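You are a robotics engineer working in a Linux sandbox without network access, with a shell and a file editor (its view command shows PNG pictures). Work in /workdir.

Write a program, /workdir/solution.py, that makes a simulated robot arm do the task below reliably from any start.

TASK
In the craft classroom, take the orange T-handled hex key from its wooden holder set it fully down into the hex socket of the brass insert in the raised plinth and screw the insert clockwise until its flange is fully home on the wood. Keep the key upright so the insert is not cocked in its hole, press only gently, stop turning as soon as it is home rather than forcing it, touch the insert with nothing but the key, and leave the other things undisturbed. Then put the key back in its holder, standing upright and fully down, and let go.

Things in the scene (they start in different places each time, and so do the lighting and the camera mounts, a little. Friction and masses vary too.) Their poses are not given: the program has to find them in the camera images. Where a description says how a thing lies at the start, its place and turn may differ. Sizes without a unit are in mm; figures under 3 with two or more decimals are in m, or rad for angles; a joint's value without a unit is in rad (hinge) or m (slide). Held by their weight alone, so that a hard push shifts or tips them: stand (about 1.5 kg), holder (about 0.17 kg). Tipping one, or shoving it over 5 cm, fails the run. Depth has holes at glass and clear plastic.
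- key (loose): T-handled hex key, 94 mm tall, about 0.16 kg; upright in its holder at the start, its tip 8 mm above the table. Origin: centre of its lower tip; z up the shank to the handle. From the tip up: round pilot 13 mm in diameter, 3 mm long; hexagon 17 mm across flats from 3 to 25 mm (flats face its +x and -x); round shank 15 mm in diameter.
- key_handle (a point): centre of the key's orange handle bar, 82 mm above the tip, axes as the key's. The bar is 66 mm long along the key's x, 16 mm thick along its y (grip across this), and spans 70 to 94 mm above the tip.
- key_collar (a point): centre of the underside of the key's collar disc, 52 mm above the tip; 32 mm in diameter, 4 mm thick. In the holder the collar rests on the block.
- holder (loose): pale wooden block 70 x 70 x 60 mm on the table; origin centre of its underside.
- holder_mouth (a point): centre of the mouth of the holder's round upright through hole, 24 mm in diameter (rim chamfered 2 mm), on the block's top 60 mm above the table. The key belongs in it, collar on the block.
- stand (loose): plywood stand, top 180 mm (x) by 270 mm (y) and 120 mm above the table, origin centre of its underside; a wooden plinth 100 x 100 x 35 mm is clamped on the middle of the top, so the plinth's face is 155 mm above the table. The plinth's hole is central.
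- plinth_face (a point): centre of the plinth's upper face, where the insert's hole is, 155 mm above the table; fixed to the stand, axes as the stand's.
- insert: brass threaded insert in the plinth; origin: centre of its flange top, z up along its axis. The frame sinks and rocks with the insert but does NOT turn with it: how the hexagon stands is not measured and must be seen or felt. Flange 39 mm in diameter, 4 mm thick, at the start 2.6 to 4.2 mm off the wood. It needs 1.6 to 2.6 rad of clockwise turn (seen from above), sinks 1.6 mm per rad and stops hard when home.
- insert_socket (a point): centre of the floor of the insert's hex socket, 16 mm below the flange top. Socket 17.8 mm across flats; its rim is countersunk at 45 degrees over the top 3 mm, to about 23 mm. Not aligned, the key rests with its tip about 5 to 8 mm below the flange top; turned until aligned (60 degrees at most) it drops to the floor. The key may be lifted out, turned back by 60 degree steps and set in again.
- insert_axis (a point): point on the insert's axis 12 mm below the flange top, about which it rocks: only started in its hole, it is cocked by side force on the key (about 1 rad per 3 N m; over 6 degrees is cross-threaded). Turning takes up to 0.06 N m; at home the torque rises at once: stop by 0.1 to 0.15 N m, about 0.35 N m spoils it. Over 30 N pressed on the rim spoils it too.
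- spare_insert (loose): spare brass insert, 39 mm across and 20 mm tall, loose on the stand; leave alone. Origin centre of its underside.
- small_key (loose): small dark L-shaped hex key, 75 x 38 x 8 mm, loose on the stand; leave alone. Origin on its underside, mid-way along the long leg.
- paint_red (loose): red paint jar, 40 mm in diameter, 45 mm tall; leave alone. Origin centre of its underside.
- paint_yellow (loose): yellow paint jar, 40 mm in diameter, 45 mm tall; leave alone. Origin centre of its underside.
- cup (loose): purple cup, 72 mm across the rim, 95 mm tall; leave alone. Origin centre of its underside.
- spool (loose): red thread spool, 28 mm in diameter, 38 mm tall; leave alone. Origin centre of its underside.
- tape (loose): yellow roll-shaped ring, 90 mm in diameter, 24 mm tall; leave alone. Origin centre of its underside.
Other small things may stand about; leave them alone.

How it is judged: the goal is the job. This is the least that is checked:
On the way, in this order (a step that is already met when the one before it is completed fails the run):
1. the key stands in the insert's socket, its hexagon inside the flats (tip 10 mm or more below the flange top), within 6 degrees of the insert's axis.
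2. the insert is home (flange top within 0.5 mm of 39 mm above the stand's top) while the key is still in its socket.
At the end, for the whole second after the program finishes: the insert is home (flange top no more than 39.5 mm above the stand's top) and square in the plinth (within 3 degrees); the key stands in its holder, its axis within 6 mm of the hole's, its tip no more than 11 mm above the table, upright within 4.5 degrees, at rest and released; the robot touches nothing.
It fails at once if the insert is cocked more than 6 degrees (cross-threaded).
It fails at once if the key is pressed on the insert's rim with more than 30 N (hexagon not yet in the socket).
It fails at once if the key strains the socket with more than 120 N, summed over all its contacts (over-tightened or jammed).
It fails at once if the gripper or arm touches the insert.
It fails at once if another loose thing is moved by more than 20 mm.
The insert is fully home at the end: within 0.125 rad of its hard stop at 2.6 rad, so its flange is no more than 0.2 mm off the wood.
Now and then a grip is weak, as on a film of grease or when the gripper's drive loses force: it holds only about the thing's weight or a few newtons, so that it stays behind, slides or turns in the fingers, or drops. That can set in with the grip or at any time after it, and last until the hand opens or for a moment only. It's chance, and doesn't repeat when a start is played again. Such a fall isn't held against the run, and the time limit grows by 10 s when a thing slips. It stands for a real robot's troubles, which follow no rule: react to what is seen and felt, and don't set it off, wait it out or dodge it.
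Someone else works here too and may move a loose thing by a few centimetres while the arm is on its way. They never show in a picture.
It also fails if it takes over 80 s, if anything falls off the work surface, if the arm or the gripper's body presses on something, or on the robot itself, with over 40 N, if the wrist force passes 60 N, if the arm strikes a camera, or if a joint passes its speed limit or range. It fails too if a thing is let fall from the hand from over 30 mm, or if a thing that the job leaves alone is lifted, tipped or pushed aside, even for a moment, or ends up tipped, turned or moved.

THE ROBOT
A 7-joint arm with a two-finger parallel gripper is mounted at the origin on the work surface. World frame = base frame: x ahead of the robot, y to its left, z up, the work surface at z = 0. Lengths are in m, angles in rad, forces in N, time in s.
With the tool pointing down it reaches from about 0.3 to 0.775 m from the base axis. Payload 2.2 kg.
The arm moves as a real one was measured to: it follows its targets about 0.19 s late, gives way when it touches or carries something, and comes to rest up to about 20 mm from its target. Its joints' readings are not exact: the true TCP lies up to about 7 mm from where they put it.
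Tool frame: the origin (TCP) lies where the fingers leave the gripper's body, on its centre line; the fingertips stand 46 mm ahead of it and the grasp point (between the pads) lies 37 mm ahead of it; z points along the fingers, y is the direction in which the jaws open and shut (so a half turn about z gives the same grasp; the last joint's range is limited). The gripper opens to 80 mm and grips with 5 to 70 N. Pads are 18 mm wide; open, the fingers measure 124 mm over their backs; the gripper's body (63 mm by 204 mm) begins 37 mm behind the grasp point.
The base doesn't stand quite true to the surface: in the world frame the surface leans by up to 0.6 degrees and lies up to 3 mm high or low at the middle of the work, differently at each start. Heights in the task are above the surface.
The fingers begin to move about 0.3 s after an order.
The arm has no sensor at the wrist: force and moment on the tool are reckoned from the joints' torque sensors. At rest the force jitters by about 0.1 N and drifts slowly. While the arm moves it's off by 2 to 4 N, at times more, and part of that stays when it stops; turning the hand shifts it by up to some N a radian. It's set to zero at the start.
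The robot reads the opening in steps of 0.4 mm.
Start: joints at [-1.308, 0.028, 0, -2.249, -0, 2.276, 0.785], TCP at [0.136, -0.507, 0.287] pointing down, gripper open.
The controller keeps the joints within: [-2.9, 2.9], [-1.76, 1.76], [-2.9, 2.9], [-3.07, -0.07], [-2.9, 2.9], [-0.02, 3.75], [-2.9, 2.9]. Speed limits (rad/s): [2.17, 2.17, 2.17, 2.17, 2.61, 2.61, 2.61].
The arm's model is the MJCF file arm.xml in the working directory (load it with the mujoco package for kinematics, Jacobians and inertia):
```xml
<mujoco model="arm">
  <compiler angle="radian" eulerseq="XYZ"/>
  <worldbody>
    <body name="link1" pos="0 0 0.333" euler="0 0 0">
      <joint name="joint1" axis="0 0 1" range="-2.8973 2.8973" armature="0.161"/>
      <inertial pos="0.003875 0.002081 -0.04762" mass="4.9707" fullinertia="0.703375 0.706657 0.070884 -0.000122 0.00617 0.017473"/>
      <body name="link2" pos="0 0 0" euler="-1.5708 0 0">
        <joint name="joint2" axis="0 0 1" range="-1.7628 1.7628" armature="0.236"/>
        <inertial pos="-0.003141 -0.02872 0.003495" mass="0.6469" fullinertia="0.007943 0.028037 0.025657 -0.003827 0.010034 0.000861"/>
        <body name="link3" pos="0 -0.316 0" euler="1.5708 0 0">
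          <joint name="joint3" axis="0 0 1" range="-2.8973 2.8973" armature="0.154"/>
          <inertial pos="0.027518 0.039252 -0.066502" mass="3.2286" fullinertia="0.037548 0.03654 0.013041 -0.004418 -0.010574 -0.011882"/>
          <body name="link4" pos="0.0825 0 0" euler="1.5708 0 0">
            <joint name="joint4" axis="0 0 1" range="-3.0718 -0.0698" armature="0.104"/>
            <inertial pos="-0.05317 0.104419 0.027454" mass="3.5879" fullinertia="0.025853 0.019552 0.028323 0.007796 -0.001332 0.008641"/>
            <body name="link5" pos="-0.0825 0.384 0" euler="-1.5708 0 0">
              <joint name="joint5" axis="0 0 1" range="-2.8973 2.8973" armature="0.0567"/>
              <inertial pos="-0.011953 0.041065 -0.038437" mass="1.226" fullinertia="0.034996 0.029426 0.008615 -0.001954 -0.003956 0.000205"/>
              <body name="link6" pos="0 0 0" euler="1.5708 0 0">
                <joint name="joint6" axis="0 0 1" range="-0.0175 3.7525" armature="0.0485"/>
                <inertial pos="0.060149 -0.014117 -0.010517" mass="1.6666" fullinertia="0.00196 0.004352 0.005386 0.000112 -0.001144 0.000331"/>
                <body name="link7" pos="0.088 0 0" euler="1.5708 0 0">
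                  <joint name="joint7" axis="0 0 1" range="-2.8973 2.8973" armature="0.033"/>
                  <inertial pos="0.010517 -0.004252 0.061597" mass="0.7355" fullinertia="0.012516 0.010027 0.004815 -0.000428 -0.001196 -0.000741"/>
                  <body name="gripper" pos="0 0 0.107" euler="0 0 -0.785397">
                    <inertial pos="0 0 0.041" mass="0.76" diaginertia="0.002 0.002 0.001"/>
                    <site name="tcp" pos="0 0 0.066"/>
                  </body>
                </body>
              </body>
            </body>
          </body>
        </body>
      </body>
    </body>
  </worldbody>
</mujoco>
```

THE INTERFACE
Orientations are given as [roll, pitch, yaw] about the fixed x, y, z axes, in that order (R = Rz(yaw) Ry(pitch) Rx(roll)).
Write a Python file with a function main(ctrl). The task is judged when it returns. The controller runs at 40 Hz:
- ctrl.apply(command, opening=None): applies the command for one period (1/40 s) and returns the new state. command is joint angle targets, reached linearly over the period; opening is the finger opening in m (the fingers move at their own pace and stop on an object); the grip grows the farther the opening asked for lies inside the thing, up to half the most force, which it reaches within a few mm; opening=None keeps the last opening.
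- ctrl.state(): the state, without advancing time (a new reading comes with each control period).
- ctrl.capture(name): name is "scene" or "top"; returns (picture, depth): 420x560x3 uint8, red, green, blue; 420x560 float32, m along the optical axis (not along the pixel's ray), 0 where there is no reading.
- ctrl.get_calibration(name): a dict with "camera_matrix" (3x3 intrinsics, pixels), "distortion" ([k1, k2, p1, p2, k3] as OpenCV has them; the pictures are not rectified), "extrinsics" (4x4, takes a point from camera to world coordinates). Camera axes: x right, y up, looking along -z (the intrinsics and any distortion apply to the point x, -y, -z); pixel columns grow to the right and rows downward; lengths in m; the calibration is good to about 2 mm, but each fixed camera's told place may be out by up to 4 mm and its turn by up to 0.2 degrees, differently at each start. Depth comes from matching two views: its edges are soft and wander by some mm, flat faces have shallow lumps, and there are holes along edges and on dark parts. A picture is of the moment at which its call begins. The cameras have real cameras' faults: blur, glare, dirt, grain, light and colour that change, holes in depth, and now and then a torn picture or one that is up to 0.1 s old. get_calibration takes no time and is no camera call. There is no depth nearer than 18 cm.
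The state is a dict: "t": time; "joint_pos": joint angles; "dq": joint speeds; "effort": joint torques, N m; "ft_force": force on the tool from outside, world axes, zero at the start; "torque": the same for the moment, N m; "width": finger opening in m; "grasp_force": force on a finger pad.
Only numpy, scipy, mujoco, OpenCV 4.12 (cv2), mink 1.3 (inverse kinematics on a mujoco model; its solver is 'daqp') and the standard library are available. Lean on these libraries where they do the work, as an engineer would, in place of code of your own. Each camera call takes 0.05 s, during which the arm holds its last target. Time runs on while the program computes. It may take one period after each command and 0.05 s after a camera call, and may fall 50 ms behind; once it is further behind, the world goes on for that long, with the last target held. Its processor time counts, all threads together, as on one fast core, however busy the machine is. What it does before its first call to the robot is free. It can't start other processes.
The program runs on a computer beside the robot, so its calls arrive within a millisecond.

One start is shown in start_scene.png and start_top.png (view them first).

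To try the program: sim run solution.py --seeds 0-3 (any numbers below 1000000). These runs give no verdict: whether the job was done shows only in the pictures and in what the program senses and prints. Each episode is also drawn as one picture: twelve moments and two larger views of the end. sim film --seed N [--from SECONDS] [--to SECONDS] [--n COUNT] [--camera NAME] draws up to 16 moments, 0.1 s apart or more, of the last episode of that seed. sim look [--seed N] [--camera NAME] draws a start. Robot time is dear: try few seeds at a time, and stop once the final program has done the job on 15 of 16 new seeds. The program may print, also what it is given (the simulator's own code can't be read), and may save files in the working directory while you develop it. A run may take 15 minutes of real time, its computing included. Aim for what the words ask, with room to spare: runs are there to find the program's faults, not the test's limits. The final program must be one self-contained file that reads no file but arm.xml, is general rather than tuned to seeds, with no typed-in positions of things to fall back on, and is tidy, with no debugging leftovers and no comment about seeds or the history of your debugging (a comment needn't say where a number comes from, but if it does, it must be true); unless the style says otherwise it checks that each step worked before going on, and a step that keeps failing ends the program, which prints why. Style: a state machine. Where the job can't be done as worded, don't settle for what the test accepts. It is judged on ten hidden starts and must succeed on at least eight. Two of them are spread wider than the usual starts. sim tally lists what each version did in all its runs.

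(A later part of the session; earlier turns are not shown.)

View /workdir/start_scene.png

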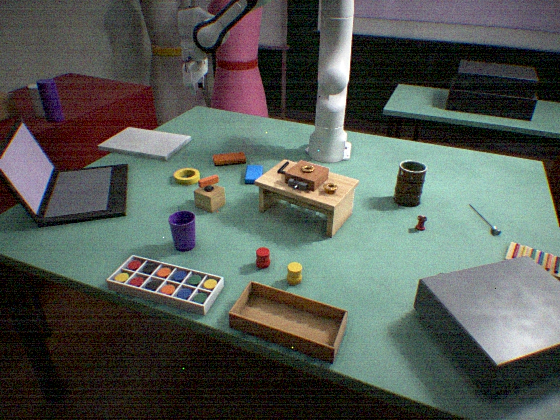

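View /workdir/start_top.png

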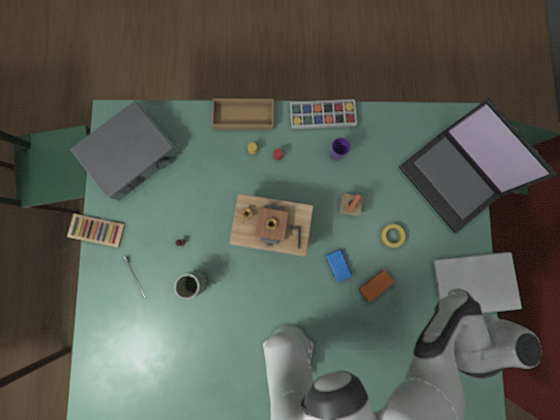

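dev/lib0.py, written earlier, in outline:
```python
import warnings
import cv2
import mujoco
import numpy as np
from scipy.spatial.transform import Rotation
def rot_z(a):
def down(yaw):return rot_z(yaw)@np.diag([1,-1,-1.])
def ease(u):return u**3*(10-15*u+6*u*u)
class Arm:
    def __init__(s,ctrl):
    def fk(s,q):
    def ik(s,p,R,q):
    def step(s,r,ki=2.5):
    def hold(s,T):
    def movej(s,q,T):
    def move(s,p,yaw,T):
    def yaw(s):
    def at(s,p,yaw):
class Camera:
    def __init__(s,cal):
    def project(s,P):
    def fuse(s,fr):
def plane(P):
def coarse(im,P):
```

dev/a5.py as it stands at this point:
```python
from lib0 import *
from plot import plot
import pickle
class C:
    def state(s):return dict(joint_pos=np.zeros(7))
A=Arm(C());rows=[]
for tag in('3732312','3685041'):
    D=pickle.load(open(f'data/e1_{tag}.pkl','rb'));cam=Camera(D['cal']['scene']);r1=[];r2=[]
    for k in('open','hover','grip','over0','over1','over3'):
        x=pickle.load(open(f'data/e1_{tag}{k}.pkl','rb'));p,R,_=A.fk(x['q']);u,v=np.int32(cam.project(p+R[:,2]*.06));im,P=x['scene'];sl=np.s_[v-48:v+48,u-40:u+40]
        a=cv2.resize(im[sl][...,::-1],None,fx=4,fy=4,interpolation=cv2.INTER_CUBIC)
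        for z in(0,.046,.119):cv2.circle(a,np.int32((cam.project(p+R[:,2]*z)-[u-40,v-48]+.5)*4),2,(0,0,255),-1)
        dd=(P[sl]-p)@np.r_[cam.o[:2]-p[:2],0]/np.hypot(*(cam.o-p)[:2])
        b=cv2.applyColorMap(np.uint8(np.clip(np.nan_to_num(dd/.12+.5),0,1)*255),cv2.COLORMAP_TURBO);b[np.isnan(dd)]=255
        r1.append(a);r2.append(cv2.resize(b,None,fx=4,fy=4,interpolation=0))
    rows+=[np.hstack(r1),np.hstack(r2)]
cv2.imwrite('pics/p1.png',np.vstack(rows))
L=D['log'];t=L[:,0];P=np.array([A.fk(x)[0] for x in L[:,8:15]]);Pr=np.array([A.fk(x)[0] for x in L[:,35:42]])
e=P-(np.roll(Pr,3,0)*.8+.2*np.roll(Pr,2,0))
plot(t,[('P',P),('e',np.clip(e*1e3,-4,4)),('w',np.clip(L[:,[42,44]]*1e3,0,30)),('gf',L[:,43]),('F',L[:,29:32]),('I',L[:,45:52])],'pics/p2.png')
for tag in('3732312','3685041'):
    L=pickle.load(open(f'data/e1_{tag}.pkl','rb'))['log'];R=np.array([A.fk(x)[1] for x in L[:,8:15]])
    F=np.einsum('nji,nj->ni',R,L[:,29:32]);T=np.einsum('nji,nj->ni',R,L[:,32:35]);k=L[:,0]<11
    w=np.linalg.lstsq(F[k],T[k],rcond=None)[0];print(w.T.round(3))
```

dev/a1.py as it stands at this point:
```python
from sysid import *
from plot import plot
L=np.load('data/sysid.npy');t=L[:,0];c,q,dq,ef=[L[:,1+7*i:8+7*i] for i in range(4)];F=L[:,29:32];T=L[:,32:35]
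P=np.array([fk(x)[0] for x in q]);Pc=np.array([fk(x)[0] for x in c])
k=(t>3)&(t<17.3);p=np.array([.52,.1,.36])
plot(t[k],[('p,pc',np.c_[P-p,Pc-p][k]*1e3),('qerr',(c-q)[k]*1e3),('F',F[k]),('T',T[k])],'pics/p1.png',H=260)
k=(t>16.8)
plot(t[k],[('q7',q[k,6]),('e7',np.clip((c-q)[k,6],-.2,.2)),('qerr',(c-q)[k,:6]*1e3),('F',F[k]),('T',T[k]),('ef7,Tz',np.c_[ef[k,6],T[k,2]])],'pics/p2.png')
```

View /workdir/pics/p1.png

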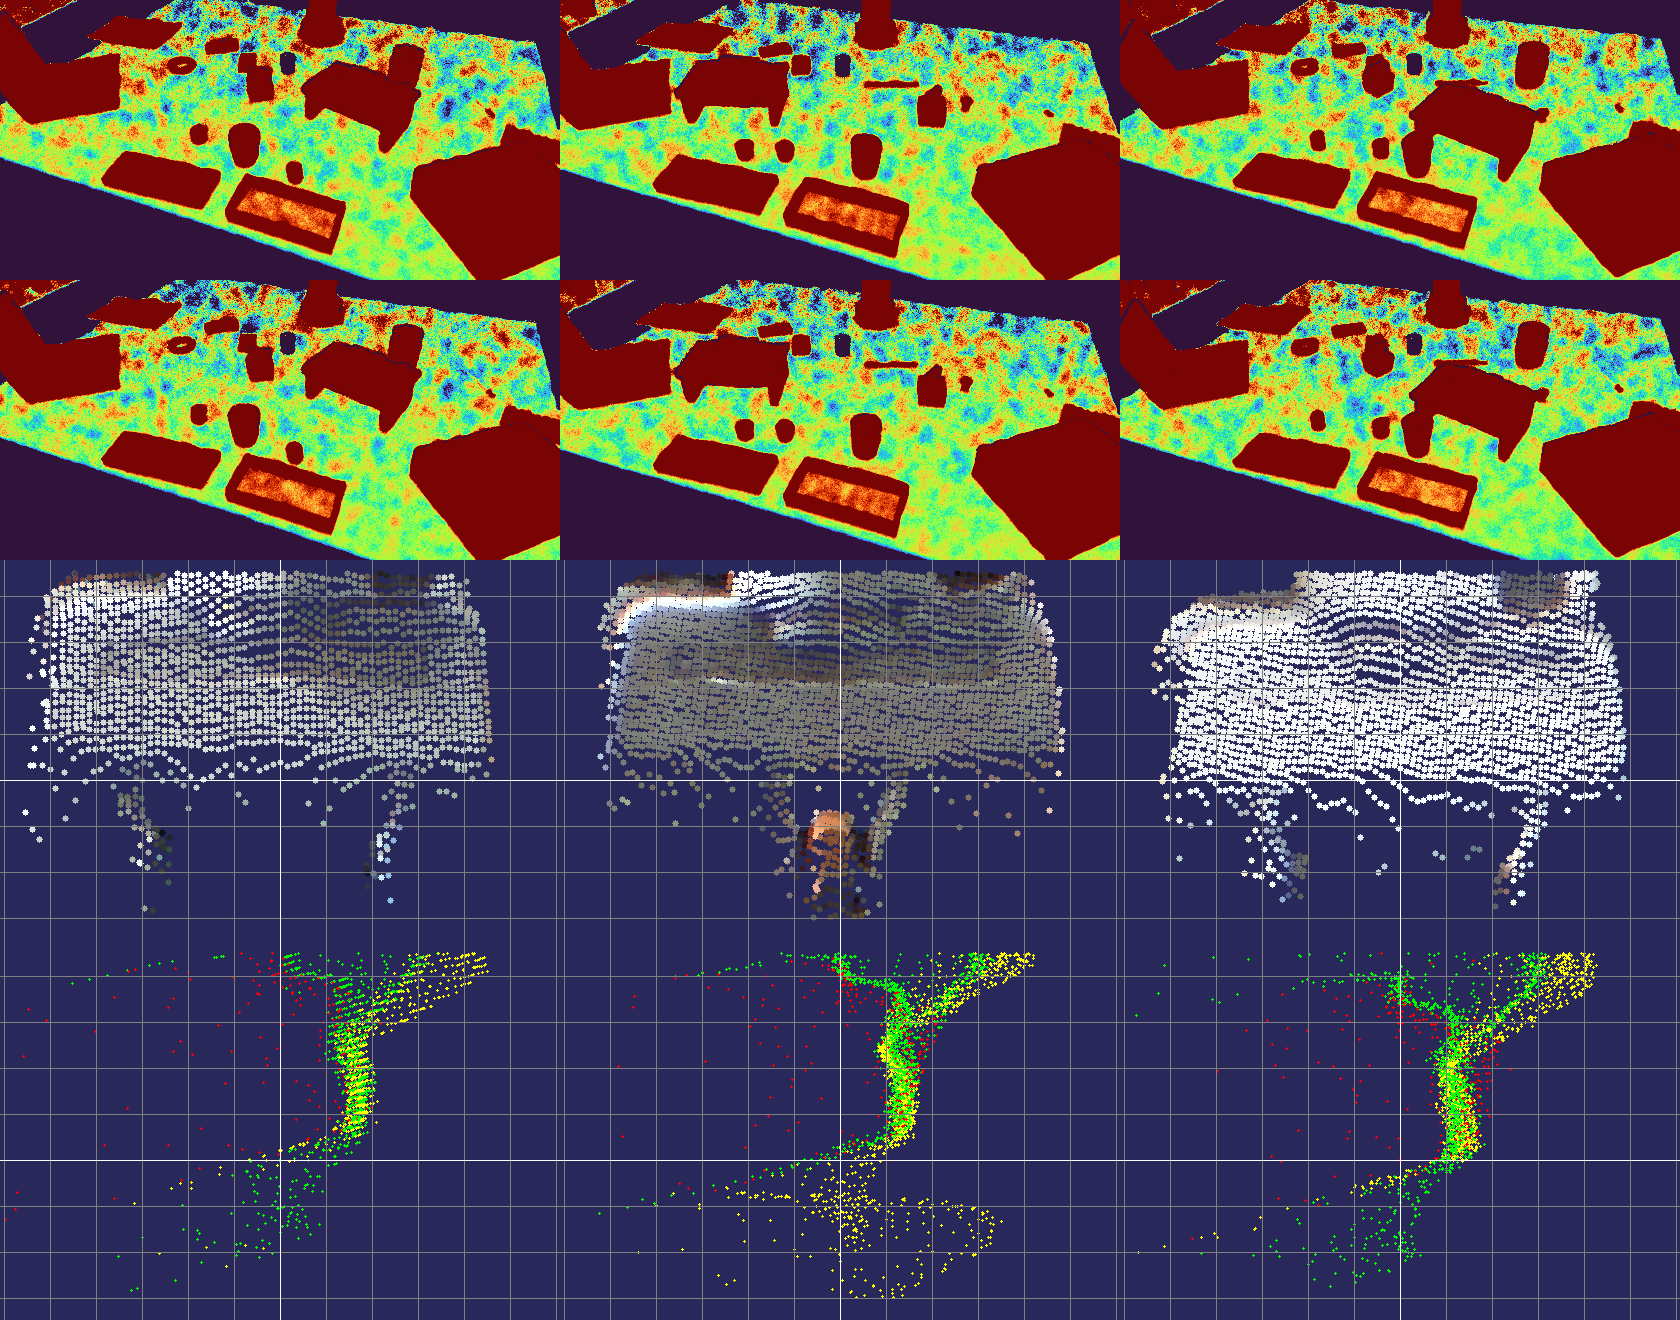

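```bash
cd /workdir; cat > dev/p1_vision.py <<'E'
import itertools

import cv2
import mujoco
import numpy as np
from scipy import ndimage
from scipy.optimize import least_squares

cv2.setNumThreads(1)

DT = 1 / 40
UP = np.array([0.0, 0.0, 1.0])

HANDLE = 0.082          # key's tip to the centre of its handle
GRIP = 0.034            # TCP to the centre of the handle in a good grasp
HOLDER_TOP = 0.060
STOW_DEPTH = 0.052      # key's tip below the holder's mouth, collar on the block
PLINTH_TOP = 0.155
FLANGE_TOP = 0.0074     # above the plinth, at the start
SOCKET_DEPTH = 0.016
PITCH = 0.0016          # the insert's sinking per radian
KEY_WEIGHT = 1.6


def rot(axis, angle):
    return cv2.Rodrigues(np.eye(3)["xyz".index(axis)] * angle)[0]


def unit(v):
    return v / np.linalg.norm(v, axis=-1, keepdims=True)


def bearing(v):
    return np.arctan2(v[1], v[0])


def grid(*axes):
    return np.stack(np.meshgrid(*axes, indexing="ij"), -1).reshape(-1, len(axes))


def span(half, step):
    """Evenly spaced values from -half to half, zero among them."""
    n = max(int(half / step + 1e-6), 0)
    return np.arange(-n, n + 1) * step


# ---------------------------------------------------------------- shapes

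class Box:
    """An upright block, sized in mm. Depth is sampled `margin` inside its edges."""

    def __init__(self, sx, sy, z0, z1, y=0, margin=None, edges=True):
        self.half = np.array([sx, sy, z1 - z0]) / 2000
        self.centre = np.array([0, y, (z0 + z1) / 2]) / 1000
        self.margin, self.edges = margin, edges

    def contains(self, p):
        return (np.abs(p - self.centre) < self.half).all(-1)

    def surface(self):
        if self.margin is None:
            return
        step = np.clip(self.half.max() / 10, 0.005, 0.014)
        for axis, sign in itertools.product(range(3), (-1, 1)):
            axes = [span(h - self.margin / 1000, step) for h in self.half]
            axes[axis] = [sign * self.half[axis]]
            points = self.centre + grid(*axes)
            yield points, np.tile(sign * np.eye(3)[axis], (len(points), 1))

    def outline(self, eye):
        eye = eye - self.centre
        for axis, sa, sb in itertools.product(range(3), (-1, 1), (-1, 1)):
            a, b = (axis + 1) % 3, (axis + 2) % 3
            if self.edges and (sa * eye[a] > self.half[a] or sb * eye[b] > self.half[b]):
                axes = [None] * 3
                axes[axis] = span(self.half[axis] - 0.003, max(0.003, self.half[axis] / 10))
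                axes[a], axes[b] = [sa * self.half[a]], [sb * self.half[b]]
                points = self.centre + grid(*axes)
                yield points, np.tile(np.eye(3)[axis], (len(points), 1))


class Disc:
    """An upright cylinder on the z axis, sized in mm; only its silhouette is used."""

    def __init__(self, diameter, z0, z1, ends=True):
        self.r, self.z0, self.z1, self.ends = diameter / 2000, z0 / 1000, z1 / 1000, ends

    def contains(self, p):
        z = p[..., 2]
        return (np.hypot(p[..., 0], p[..., 1]) < self.r) & (z > self.z0) & (z < self.z1)

    def surface(self):
        return ()

    def outline(self, eye):
        if self.ends:
            a = np.linspace(0, 2 * np.pi, int(self.r * 2000), endpoint=False)
            radial = np.c_[np.cos(a), np.sin(a), 0 * a]
            z = np.where((radial @ eye > 0) == (eye[2] > self.z1), self.z0, self.z1)
            yield self.r * radial + np.outer(z, UP), np.cross(UP, radial)
        if self.z1 - self.z0 > 0.008:
            z = (self.z0 + self.z1) / 2 + span((self.z1 - self.z0) / 2 - 0.001, 0.002)
            for sign in (-1, 1):
                yield sign * self.r * unit(np.cross(UP, eye)) + np.outer(z, UP), np.tile(UP, (len(z), 1))


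class Shape:
    """A rigid thing made of boxes and discs."""

    def __init__(self, *parts):
        self.parts = parts
        self.points, self.normals = map(np.vstack, zip(*(s for p in parts for s in p.surface())))

    def hides(self, points, eye):
        steps = np.r_[0.001, 0.003:0.17:0.004]
        rays = points[:, None] + unit(eye - points)[:, None] * steps[:, None]
        return np.any([part.contains(rays).any(1) for part in self.parts], 0)


class Sight:
    """The surface and outline samples of a posed shape that a camera can see."""

    def __init__(self, camera, shape, R, p, others=()):
        eye = (camera.origin - p) @ R

        def visible(points):
            hidden = shape.hides(points, eye)
            for other, Ro, po in others:
                hidden |= other.hides((points @ R.T + p - po) @ Ro, (camera.origin - po) @ Ro)
            return ~hidden

        facing = shape.normals @ unit(eye) > 0.3
        points, normals = shape.points[facing], shape.normals[facing]
        seen = visible(points)
        self.points, self.normals = points[seen], normals[seen]
        edge, tangents = map(np.vstack, zip(*(o for part in shape.parts for o in part.outline(eye))))
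        seen = visible(edge)
        self.edge, self.tangents = edge[seen], tangents[seen]


# Origins: the key's tip, the holder's mouth, the plinth's face and the TCP.
KEY = Shape(Disc(18.6, 3, 25, ends=False), Disc(15, 25, 70, ends=False), Disc(32, 52, 56),
            Box(66, 16, 70, 94, margin=7))
HOLDER = Shape(Box(70, 70, -60, 0, margin=9), Disc(26, 0, 0))
STAND = Shape(Box(100, 100, -35, 0, margin=9), Disc(39, 3.4, 7.4),
              Box(180, 270, -50, -35, margin=12, edges=False))


def hand_shape(width):
    pad = 500 * width + 7
    return Shape(Box(38, 200, -52, 0, margin=14, edges=False), Box(34, 198, -200, -1),
                 Box(18, 14, 28, 46, y=pad), Box(18, 14, 28, 46, y=-pad),
                 Box(20, 14, 0, 30, y=pad + 8, edges=False), Box(20, 14, 0, 30, y=-pad - 8, edges=False))


# ---------------------------------------------------------------- vision

class Camera:
    def __init__(self, name, calibration):
        self.name = name
        self.matrix = np.asarray(calibration["camera_matrix"], float)
        self.distortion = np.asarray(calibration["distortion"], float)
        extrinsics = np.asarray(calibration["extrinsics"], float)
        self.axes, self.origin = extrinsics[:3, :3] * [1, -1, -1], extrinsics[:3, 3]
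        pixels = grid(np.arange(420.0), np.arange(560.0))[:, None, ::-1].copy()
        flat = cv2.undistortPoints(pixels, self.matrix, self.distortion).reshape(420, 560, 2)
        self.rays = np.dstack([flat, np.ones((420, 560))]) @ self.axes.T

    def project(self, points):
        c = (points - self.origin) @ self.axes
        x, y = c[..., 0] / c[..., 2], c[..., 1] / c[..., 2]
        k1, k2, p1, p2, k3 = self.distortion
        r2 = x * x + y * y
        gain = 1 + r2 * (k1 + r2 * (k2 + r2 * k3)) + 2 * p1 * y + 2 * p2 * x
        flat = np.stack([x * gain + p2 * r2, y * gain + p1 * r2], -1)
        return flat * np.diag(self.matrix)[:2] + self.matrix[:2, 2]


class View:
    """Several frames from one camera, merged so that grain and torn frames drop out."""

    def __init__(self, camera, frames):
        self.camera = camera
        pictures, depths = map(np.array, zip(*frames))
        self.picture = (pictures.sum(0, np.float32) - pictures.max(0) - pictures.min(0)) / (len(frames) - 2)
        count = (depths > 0).sum(0)
        depth = np.take_along_axis(np.sort(depths, 0), len(frames) - 1 - count[None] // 2, 0)
        agree = np.abs(depths - depth) < 0.012
        depth = (depths * agree).sum(0) / agree.sum(0)
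        self.cloud = camera.origin + camera.rays * np.where(count > 1, depth, np.nan)[..., None]
        self.gradients = [cv2.Scharr(self.picture, -1, *d, scale=1 / 32) for d in ((1, 0), (0, 1))]

    def table(self):
        """Coefficients (a, b, c) of the table's plane z = a x + b y + c."""
        p = self.cloud[::3, ::3].reshape(-1, 3)
        p = p[(p[:, 0] > 0.25) & (np.hypot(p[:, 0], p[:, 1]) < 0.8) & (np.abs(p[:, 2]) < 0.03)]
        rows, near = np.c_[p[:, :2], np.ones(len(p))], slice(None)
        for tolerance in (0.01, 0.006, 0.004, 0.004):
            plane = np.linalg.lstsq(rows[near], p[near, 2], rcond=None)[0]
            near = np.abs(rows @ plane - p[:, 2]) < tolerance
        return plane

    def measured(self, points):
        """What the depth picture holds on the lines of sight of these points."""
        uv = np.rint(self.camera.project(points)).astype(int)
        return self.cloud[uv[..., 1].clip(0, 419), uv[..., 0].clip(0, 559)]

    def contrast(self, uv, normals):
        """Colour change per pixel across `normals`, for a two-dimensional array of pixels."""
        gx, gy = (cv2.remap(g, np.float32(uv), None, cv2.INTER_CUBIC) for g in self.gradients)
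        return np.linalg.norm(gx * normals[..., :1] + gy * normals[..., 1:], axis=-1)

    def outline(self, sight, R, p):
        points = sight.edge @ R.T + p
        uv = self.camera.project(points)
        along = unit(self.camera.project(points + 1e-3 * sight.tangents @ R.T) - uv)
        return uv, along[:, ::-1] * [1, -1]

    def support(self, sight, R, places, tolerance=0.005):
        """For each place, the share of the surface that the depth picture bears out."""
        points = sight.points @ R.T + places[:, None]
        gap = ((self.measured(points) - points) * (sight.normals @ R.T)).sum(-1)
        return np.nansum(np.exp(-0.5 * (gap / tolerance) ** 2), 1) / max(len(sight.points), 1)

    def sharpness(self, sight, R, places):
        """For each place, how well the outline lies on edges of the picture, 0 to 1."""
        normals = self.outline(sight, R, places.mean(0))[1]
        contrast = self.contrast(self.camera.project(sight.edge @ R.T + places[:, None]), normals)
        return (contrast / (contrast + 25)).mean(1)

    def misfit(self, sight, R, p, depth_sigma):
        """Pair the samples with nearby edges and depths; returns residuals(R, p)."""
        uv, normals = self.outline(sight, R, p)
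        steps = span(2.0, 0.1)
        contrast = self.contrast(uv[:, None] + normals[:, None] * steps[:, None], normals[:, None])
        peaks = contrast * (contrast == ndimage.maximum_filter1d(contrast, 7, 1, mode="constant", cval=np.inf))
        best = (peaks * np.exp(-0.4 * steps ** 2)).argmax(1)
        strength = peaks[np.arange(len(best)), best]
        targets = uv + normals * steps[best, None]
        weights = normals * (strength / (strength + 12) / 0.3)[:, None]
        points = sight.points @ R.T + p
        measured = self.measured(points)
        near = np.linalg.norm(measured - points, axis=1) < 0.02

        def residuals(R, p):
            edge = (self.camera.project(sight.edge @ R.T + p) - targets) * weights
            depth = (sight.points[near] @ R.T + p - measured[near]) * (sight.normals[near] @ R.T)
            return np.r_[edge.sum(1), depth.sum(1) / depth_sigma]

        return residuals


def refine(pairs, poses, x, sigma):
    """Fit parameters x so that every (view, sight, depth sigma) agrees with its pose in poses(x)."""
    start, sigma = np.array(x, float), np.array(sigma, float)
    z = np.zeros(len(start))
    for _ in range(4):
        terms = [view.misfit(sight, *pose, noise)
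                 for (view, sight, noise), pose in zip(pairs, poses(start + z * sigma))]

        def residuals(z):
            return np.concatenate([z] + [t(*pose) for t, pose in zip(terms, poses(start + z * sigma))])

        z = least_squares(residuals, z, loss="soft_l1", ftol=1e-3, max_nfev=8).x
    return start + z * sigma


def upright(x):
    """Pose of an upright thing from (x, y, z, yaw)."""
    return rot("z", x[3]), np.array(x[:3])


def locate(view, shape, guess, reach, turn, others=(), depth_sigma=0.003):
    """Find an upright shape within `reach` and `turn` of a guess; returns (x, y, z, yaw) and its support."""
    x = np.array(guess, float)
    for reach, turn, step, edge_weight in ((reach, turn, 0.007, 0), (0.007, 0.16, 0.0023, 2)):
        places = x[:3] + grid(span(reach, step), span(reach, step), span(0.0025, step))
        trials = []
        for yaw in x[3] + span(turn, 25 * step):
            R = rot("z", yaw)
            sight = Sight(view.camera, shape, R, x[:3], others)
            score = view.support(sight, R, places, 1.7 * depth_sigma)
            if edge_weight:
                score += edge_weight * view.sharpness(sight, R, places)
            trials.append((score.max(), *places[score.argmax()], yaw))
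        x = np.array(max(trials)[1:])
    sight = Sight(view.camera, shape, *upright(x), others)
    x = refine([(view, sight, depth_sigma)], lambda x: [upright(x)], x, [0.004, 0.004, 0.003, 0.1])
    return x, view.support(sight, upright(x)[0], x[None, :3], 1.7 * depth_sigma)[0]
E
cat > dev/draw.py <<'E'
import numpy as np,cv2
def draw(view,items,centre,w=40,h=48,f=5):
    u,v=np.int32(view.camera.project(centre));u=np.clip(u,w,560-w);v=np.clip(v,h,420-h)
    a=cv2.resize(np.uint8(view.picture[v-h:v+h,u-w:u+w,::-1]),None,fx=f,fy=f,interpolation=cv2.INTER_CUBIC)
    for k,(s,R,p) in enumerate(items):
        for x in view.outline(s,R,p)[0]:cv2.circle(a,np.int32(((x-[u-w,v-h]+.5)*f-.5)*8),7,[(0,0,255),(255,0,0),(0,255,0)][k%3],-1,16,3)
    return a
E
cat > dev/a7.py <<'E'
from p1_vision import *
from lib0 import Arm
from draw import draw
import pickle,time
np.set_printoptions(precision=1,suppress=True,linewidth=160)
class C:
    def state(s):return dict(joint_pos=np.zeros(7))
A=Arm(C());rows=[]
for tag in('3732312','3685041'):
    D=pickle.load(open(f'data/e1_{tag}.pkl','rb'));cam=Camera('scene',D['cal']['scene']);row=[]
    for k in('open','hover','over0','over3'):
        x=pickle.load(open(f'data/e1_{tag}{k}.pkl','rb'));p,R,_=A.fk(x['q']);im,P=x['scene'];dep=np.float32(np.nan_to_num((P-cam.origin)@cam.axes[:,2]))
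        t0=time.time();V=View(cam,[(im,dep)]*5);pl=V.table();t1=time.time()
        H=hand_shape(x['w']);s=Sight(cam,H,R,p);pls=p+grid(*[span(.015,.003)]*3);sc=V.support(s,R,pls)+2*V.sharpness(s,R,pls)
        ph=refine([(V,s,.002)],lambda x:[(R,x)],pls[sc.argmax()],[.004]*3);it=[(s,R,ph)];t2=time.time();oth=[(H,R,ph)]
        if 'over'==k[:4]:
            g=D['o']['stand'];y,su=locate(V,STAND,np.r_[g,pl@[*g,1]+.155,0],.06,.5,oth);it.append((Sight(cam,STAND,*upright(y),oth),*upright(y)));z=y*0;s2=0
        else:
            g=D['o']['key'];y,su=locate(V,HOLDER,np.r_[g[:2],pl@[*g[:2],1]+.06,0],.06,.8,oth);it.append((Sight(cam,HOLDER,*upright(y),oth),*upright(y)))
            z,s2=locate(V,KEY,np.r_[y[:3]-UP*.052,g[2]],0,.5,oth+[(HOLDER,*upright(y))],.006);it.append((Sight(cam,KEY,*upright(z),oth+[(HOLDER,*upright(y))]),*upright(z)))
        print(tag,k,(ph-p)*1e3,y*1e3,round(su,2),z*1e3,round(s2,2),g*1e3,round(pl@[*g[:2],1]*1e3,1),np.diff([t0,t1,t2,time.time()])*1e3)
        row.append(draw(V,it,p+R[:,2]*.07,40,56,6))
    rows.append(np.hstack(row))
cv2.imwrite('pics/p1.png',np.vstack(rows))
E
OMP_NUM_THREADS=1 python dev/a7.py
```

View /workdir/pics/p1.png

```text
3732312 open [-4.8  5.2  5.5] [455.  -65.1  67.8 586.2] 0.79 [  453.5   -67.     13.5 -1531.1] 0.93 [  460.9   -66.7 -1493. ] 8.9 [ 41.5  45.7 231.9]
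3732312 hover [-3.3  2.2  7.2] [455.5 -65.2  67.8 591.9] 0.79 [  454.    -67.1    14.1 -1537.2] 0.95 [  460.9   -66.7 -1493. ] 9.0 [ 29.1  39.3 256.1]
3732312 over0 [-5.7  3.2  6.3] [ 482.9  251.8  166.1 -285.4] 0.86 [ 0.  0.  0. -0.] 0 [485.1 251.4] 11.4 [ 30.8  40.8 229.1]
3732312 over3 [-9.5 -1.8 13.7] [ 482.7  251.8  166.3 -285.7] 0.87 [ 0.  0.  0. -0.] 0 [485.1 251.4] 11.4 [ 23.   46.5 229.5]
3685041 open [-6.6  1.  -4.9] [451.3 293.9  58.6 244.9] 0.78 [ 452.2  293.9    4.1 -223.9] 0.94 [ 448.3  297.7 -226.3] -3.2 [ 28.7  44.8 258.2]
3685041 hover [-6.2  3.1 -4. ] [451.1 293.7  58.3 248.2] 0.78 [ 450.2  293.5    2.8 -228.2] 0.9 [ 448.3  297.7 -226.3] -3.3 [ 23.7  49.6 261.5]
3685041 over0 [-1.3  4.2 -7.5] [ 593.5 -259.   150.6  272.4] 0.84 [ 0. -0.  0.  0.] 0 [ 589.1 -251.4] -5.0 [ 23.4  42.4 228.9]
3685041 over3 [-2.6  2.9 -6.9] [ 593.5 -258.8  150.7  271.6] 0.86 [ 0. -0.  0.  0.] 0 [ 589.1 -251.4] -5.0 [ 25.5  44.1 262.4]
```

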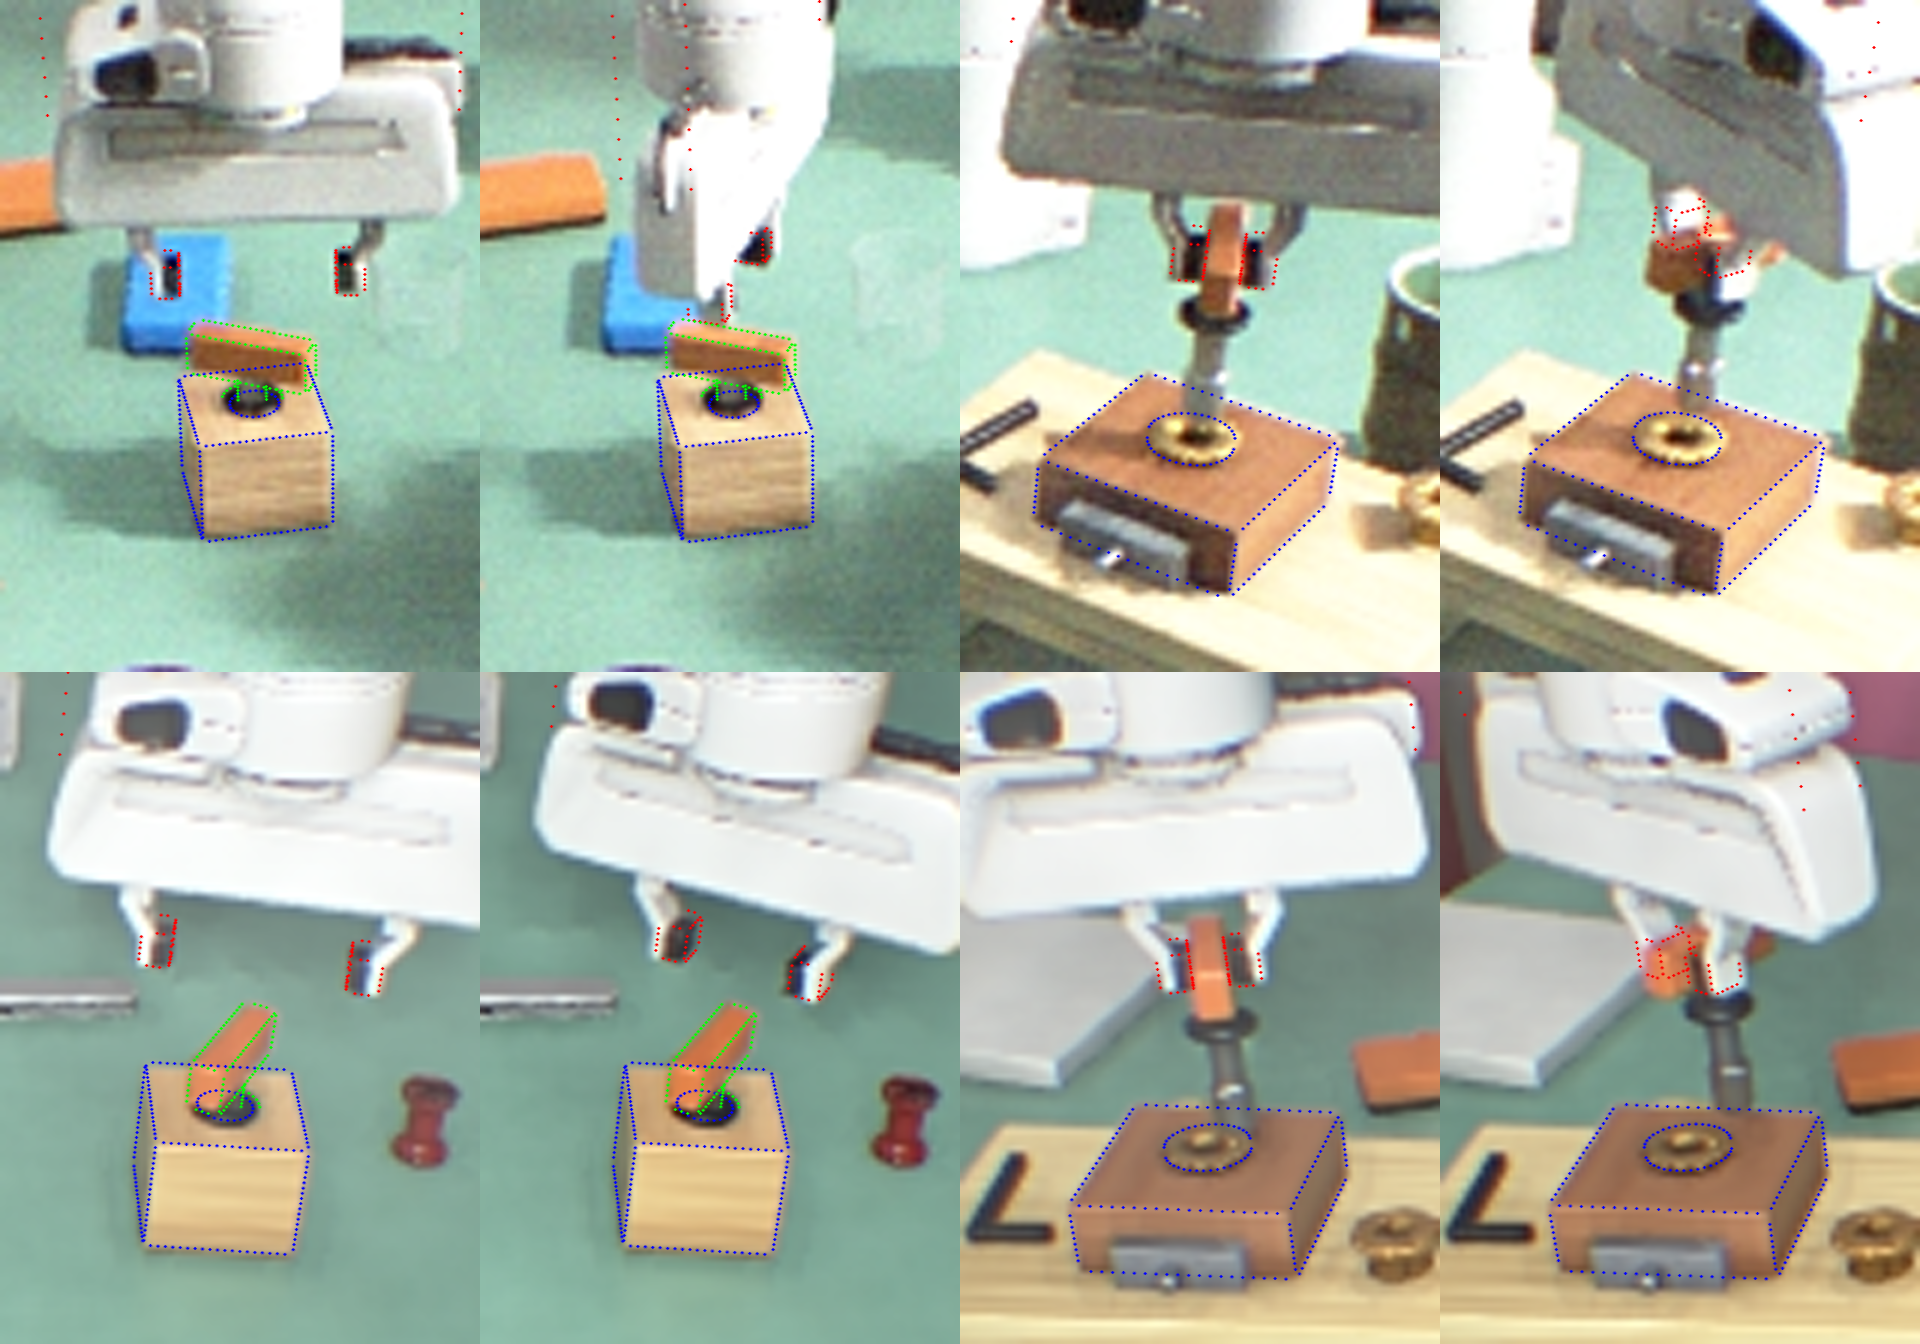

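```bash
cd /workdir; python - <<'E'
s=open('dev/p1_vision.py').read()
s=s.replace('''class Disc:''','''class Palm(Box):
    """The gripper's body, in the tool frame: only the half next to the fingers has a plain outline."""

    def outline(self, eye):
        for points, tangents in super().outline(eye):
            plain = points[:, 2] > self.centre[2] - 0.01
            rounded = (np.abs(points - self.centre) > self.half - 0.009).all(1)
            yield points[plain & ~rounded], tangents[plain & ~rounded]


class Disc:''')
a=s.index('STAND = Shape');b=s.index('# ---------------------------------------------------------------- vision')
s=s[:a]+'''STAND = Shape(Box(100, 100, -35, 0, margin=9), Disc(39, 3.4, 7.4),
              Box(130, 76, -35, -10, edges=False),                  # the clamp, which only hides
              Box(180, 270, -50, -35, margin=12, edges=False))


def hand_shape(width):
    pad = 500 * width + 7
    return Shape(Palm(*PALM, margin=14),
                 Box(18, 14, 28, 46, y=pad), Box(20, 14, 0, 30, y=pad + 8, edges=False),
                 Box(18, 14, 28, 46, y=-pad), Box(20, 14, 0, 30, y=-pad - 8, edges=False))
PALM=[38,198,-52,0]

def key_in_hand(grip):
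    """Pose of the key in the tool frame, from its slide along the bar, its sag and its swing."""
    slide, sag, swing = grip
    R = rot("y", swing) @ np.diag([1.0, -1.0, -1.0])
    return R, np.array([slide, 0, GRIP + sag]) - HANDLE * R[:, 2]


def compose(outer, inner):
    return outer[0] @ inner[0], outer[0] @ inner[1] + outer[1]


'''+s[b:]
s+='''

def locate_hand(view, hand, R, p):
    """Where the camera sees the empty hand, less where the joints put it; also its support."""
    sight = Sight(view.camera, hand, R, p)
    places = p + grid(*[span(0.018, 0.003)] * 3)
    best = (view.support(sight, R, places) + 2 * view.sharpness(sight, R, places)).argmax()
    seen = refine([(view, sight, 0.002)], lambda x: [(R, x)], places[best], [0.004] * 3)
    return seen - p, view.support(sight, R, seen[None])[0]


def locate_held_key(shots, hand, offset, grip):
    """Refine the hand's offset and the key's place in the fingers from (view, R, p) shots."""
    def poses(x):
        hands = [(R, p + x[:3]) for _, R, p in shots]
        return [pose for h in hands for pose in (h, compose(h, key_in_hand(x[3:])))]

    x = np.r_[offset, grip]
    pairs, start = [], poses(x)
    for (view, _, _), h, k in zip(shots, start[::2], start[1::2]):
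        pairs += [(view, Sight(view.camera, hand, *h, [(KEY, *k)]), 0.002),
                  (view, Sight(view.camera, KEY, *k, [(hand, *h)]), 0.008)]
    x = refine(pairs, poses, x, [0.004, 0.004, 0.004, 0.003, 0.003, 0.03])
    return x[:3], x[3:]
'''
open('dev/p1_vision.py','w').write(s)
E
cat > dev/a8.py <<'E'
import p1_vision as pv
from p1_vision import *
from lib0 import Arm
from draw import draw
import pickle,time
np.set_printoptions(precision=1,suppress=True,linewidth=160)
class C:
    def state(s):return dict(joint_pos=np.zeros(7))
A=Arm(C());rows=[];ls=pv.least_squares;cost=[0]
def L(*a,**k):r=ls(*a,**k);cost[0]=r.cost/len(r.fun);return r
pv.least_squares=L
for tag,g in(('3732312',[.004,0,0]),('3685041',[.008,0,0])):
    D=pickle.load(open(f'data/e1_{tag}.pkl','rb'));cam=Camera('scene',D['cal']['scene']);shots=[]
    for k in('over0','over1','over2','over3'):
        x=pickle.load(open(f'data/e1_{tag}{k}.pkl','rb'));p,R,_=A.fk(x['q']);im,P=x['scene'];dep=np.float32(np.nan_to_num((P-cam.origin)@cam.axes[:,2]))
        shots.append((View(cam,[(im,dep)]*5),R,p))
    for P in ([34,198,-52,0],[42,198,-52,0],[38,194,-52,0],[38,202,-52,0],[38,198,-52,-2],[38,198,-52,2],[38,198,-52,0]):
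        PALM[:]=P;H=hand_shape(x['w']);o,_=locate_hand(shots[0][0],H,*shots[0][1:]);o2,g2=locate_held_key(shots,H,o,g);c=cost[0];o3,g3=locate_held_key(shots[:2],H,o,g)
        print(P,o*1e3,o2*1e3,g2*1e3,round(c,3),o3*1e3,g3*1e3)
    row=[]
    for V,R,p in shots:
        h=(R,p+o2);k=compose(h,key_in_hand(g2));row.append(draw(V,[(Sight(cam,H,*h,[(KEY,*k)]),*h),(Sight(cam,KEY,*k,[(H,*h)]),*k)],p+R[:,2]*.04,40,40,6))
    rows.append(np.hstack(row))
cv2.imwrite('pics/p1.png',np.vstack(rows))
E
OMP_NUM_THREADS=1 python dev/a8.py
```

View /workdir/pics/p1.png

```text
[34, 198, -52, 0] [-3.8  3.5  6.4] [-4.3  2.4  6. ] [ 4.5  0.2 -3.5] 0.723 [-4.2  2.3  6.1] [ 5.  -0.1 -5.7]
[42, 198, -52, 0] [-7.8  2.6  5.9] [-8.4  1.9  5.4] [ 4.6  1.7 -4.6] 0.756 [-8.   1.8  5.5] [ 4.9  1.4 -5. ]
[38, 194, -52, 0] [-6.   2.2  5.9] [-6.   2.2  5.8] [ 4.7  0.9 -5.6] 0.696 [-5.8  1.6  5.8] [ 5.4  0.5 -4.8]
[38, 202, -52, 0] [-5.9  3.3  6. ] [-6.5  2.1  5.7] [ 4.6  1.2 -5.8] 0.71 [-5.9  2.1  5.9] [ 4.9  0.8 -5.3]
[38, 198, -52, -2] [-5.9  3.2  4.4] [-6.2  2.2  4.3] [ 4.6 -0.5 -4.6] 0.667 [-6.   2.   4.3] [ 5.1 -1.  -6.4]
[38, 198, -52, 2] [-5.9  2.9  8.1] [-6.3  2.2  7.8] [ 4.5  3.2 -3.8] 0.747 [-6.1  2.   7.7] [ 5.   2.7 -4.6]
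[38, 198, -52, 0] [-5.8  3.   6. ] [-6.3  2.2  5.7] [ 4.6  1.  -4.2] 0.686 [-6.1  1.9  5.7] [ 5.   0.5 -5.1]
[34, 198, -52, 0] [ 0.3  5.5 -4.4] [-0.2  6.7 -4.3] [10.4  3.1 11.4] 0.642 [-0.1  6.  -4.4] [10.6  3.3 28.8]
[42, 198, -52, 0] [-3.1  3.1 -4.5] [-4.   4.1 -4. ] [10.5  5.3  9.3] 0.686 [-3.4  3.6 -4.8] [10.6  4.5 19.8]
[38, 194, -52, 0] [-1.1  4.2 -4.5] [-1.8  5.8 -4.2] [10.5  4.  10.1] 0.675 [-1.4  5.2 -4.4] [10.4  3.8 28. ]
[38, 202, -52, 0] [-1.5  4.1 -4.7] [-2.5  5.3 -4.3] [10.4  4.3 11.8] 0.703 [-2.1  4.8 -4.6] [10.5  4.  28.1]
[38, 198, -52, -2] [-1.5  4.2 -6.2] [-2.2  5.4 -6.1] [10.4  2.4 12.4] 0.615 [-1.7  4.9 -6.3] [10.6  2.3 30.4]
[38, 198, -52, 2] [-1.5  4.2 -2.4] [-2.3  5.2 -1.7] [10.5  6.2  8.2] 0.655 [-1.8  4.6 -1.9] [ 10.4   3.3 -54.7]
[38, 198, -52, 0] [-1.4  4.3 -4.6] [-2.1  5.4 -4.2] [10.4  4.2 12.2] 0.679 [-1.7  4.9 -4.5] [10.7  4.  28.9]
```

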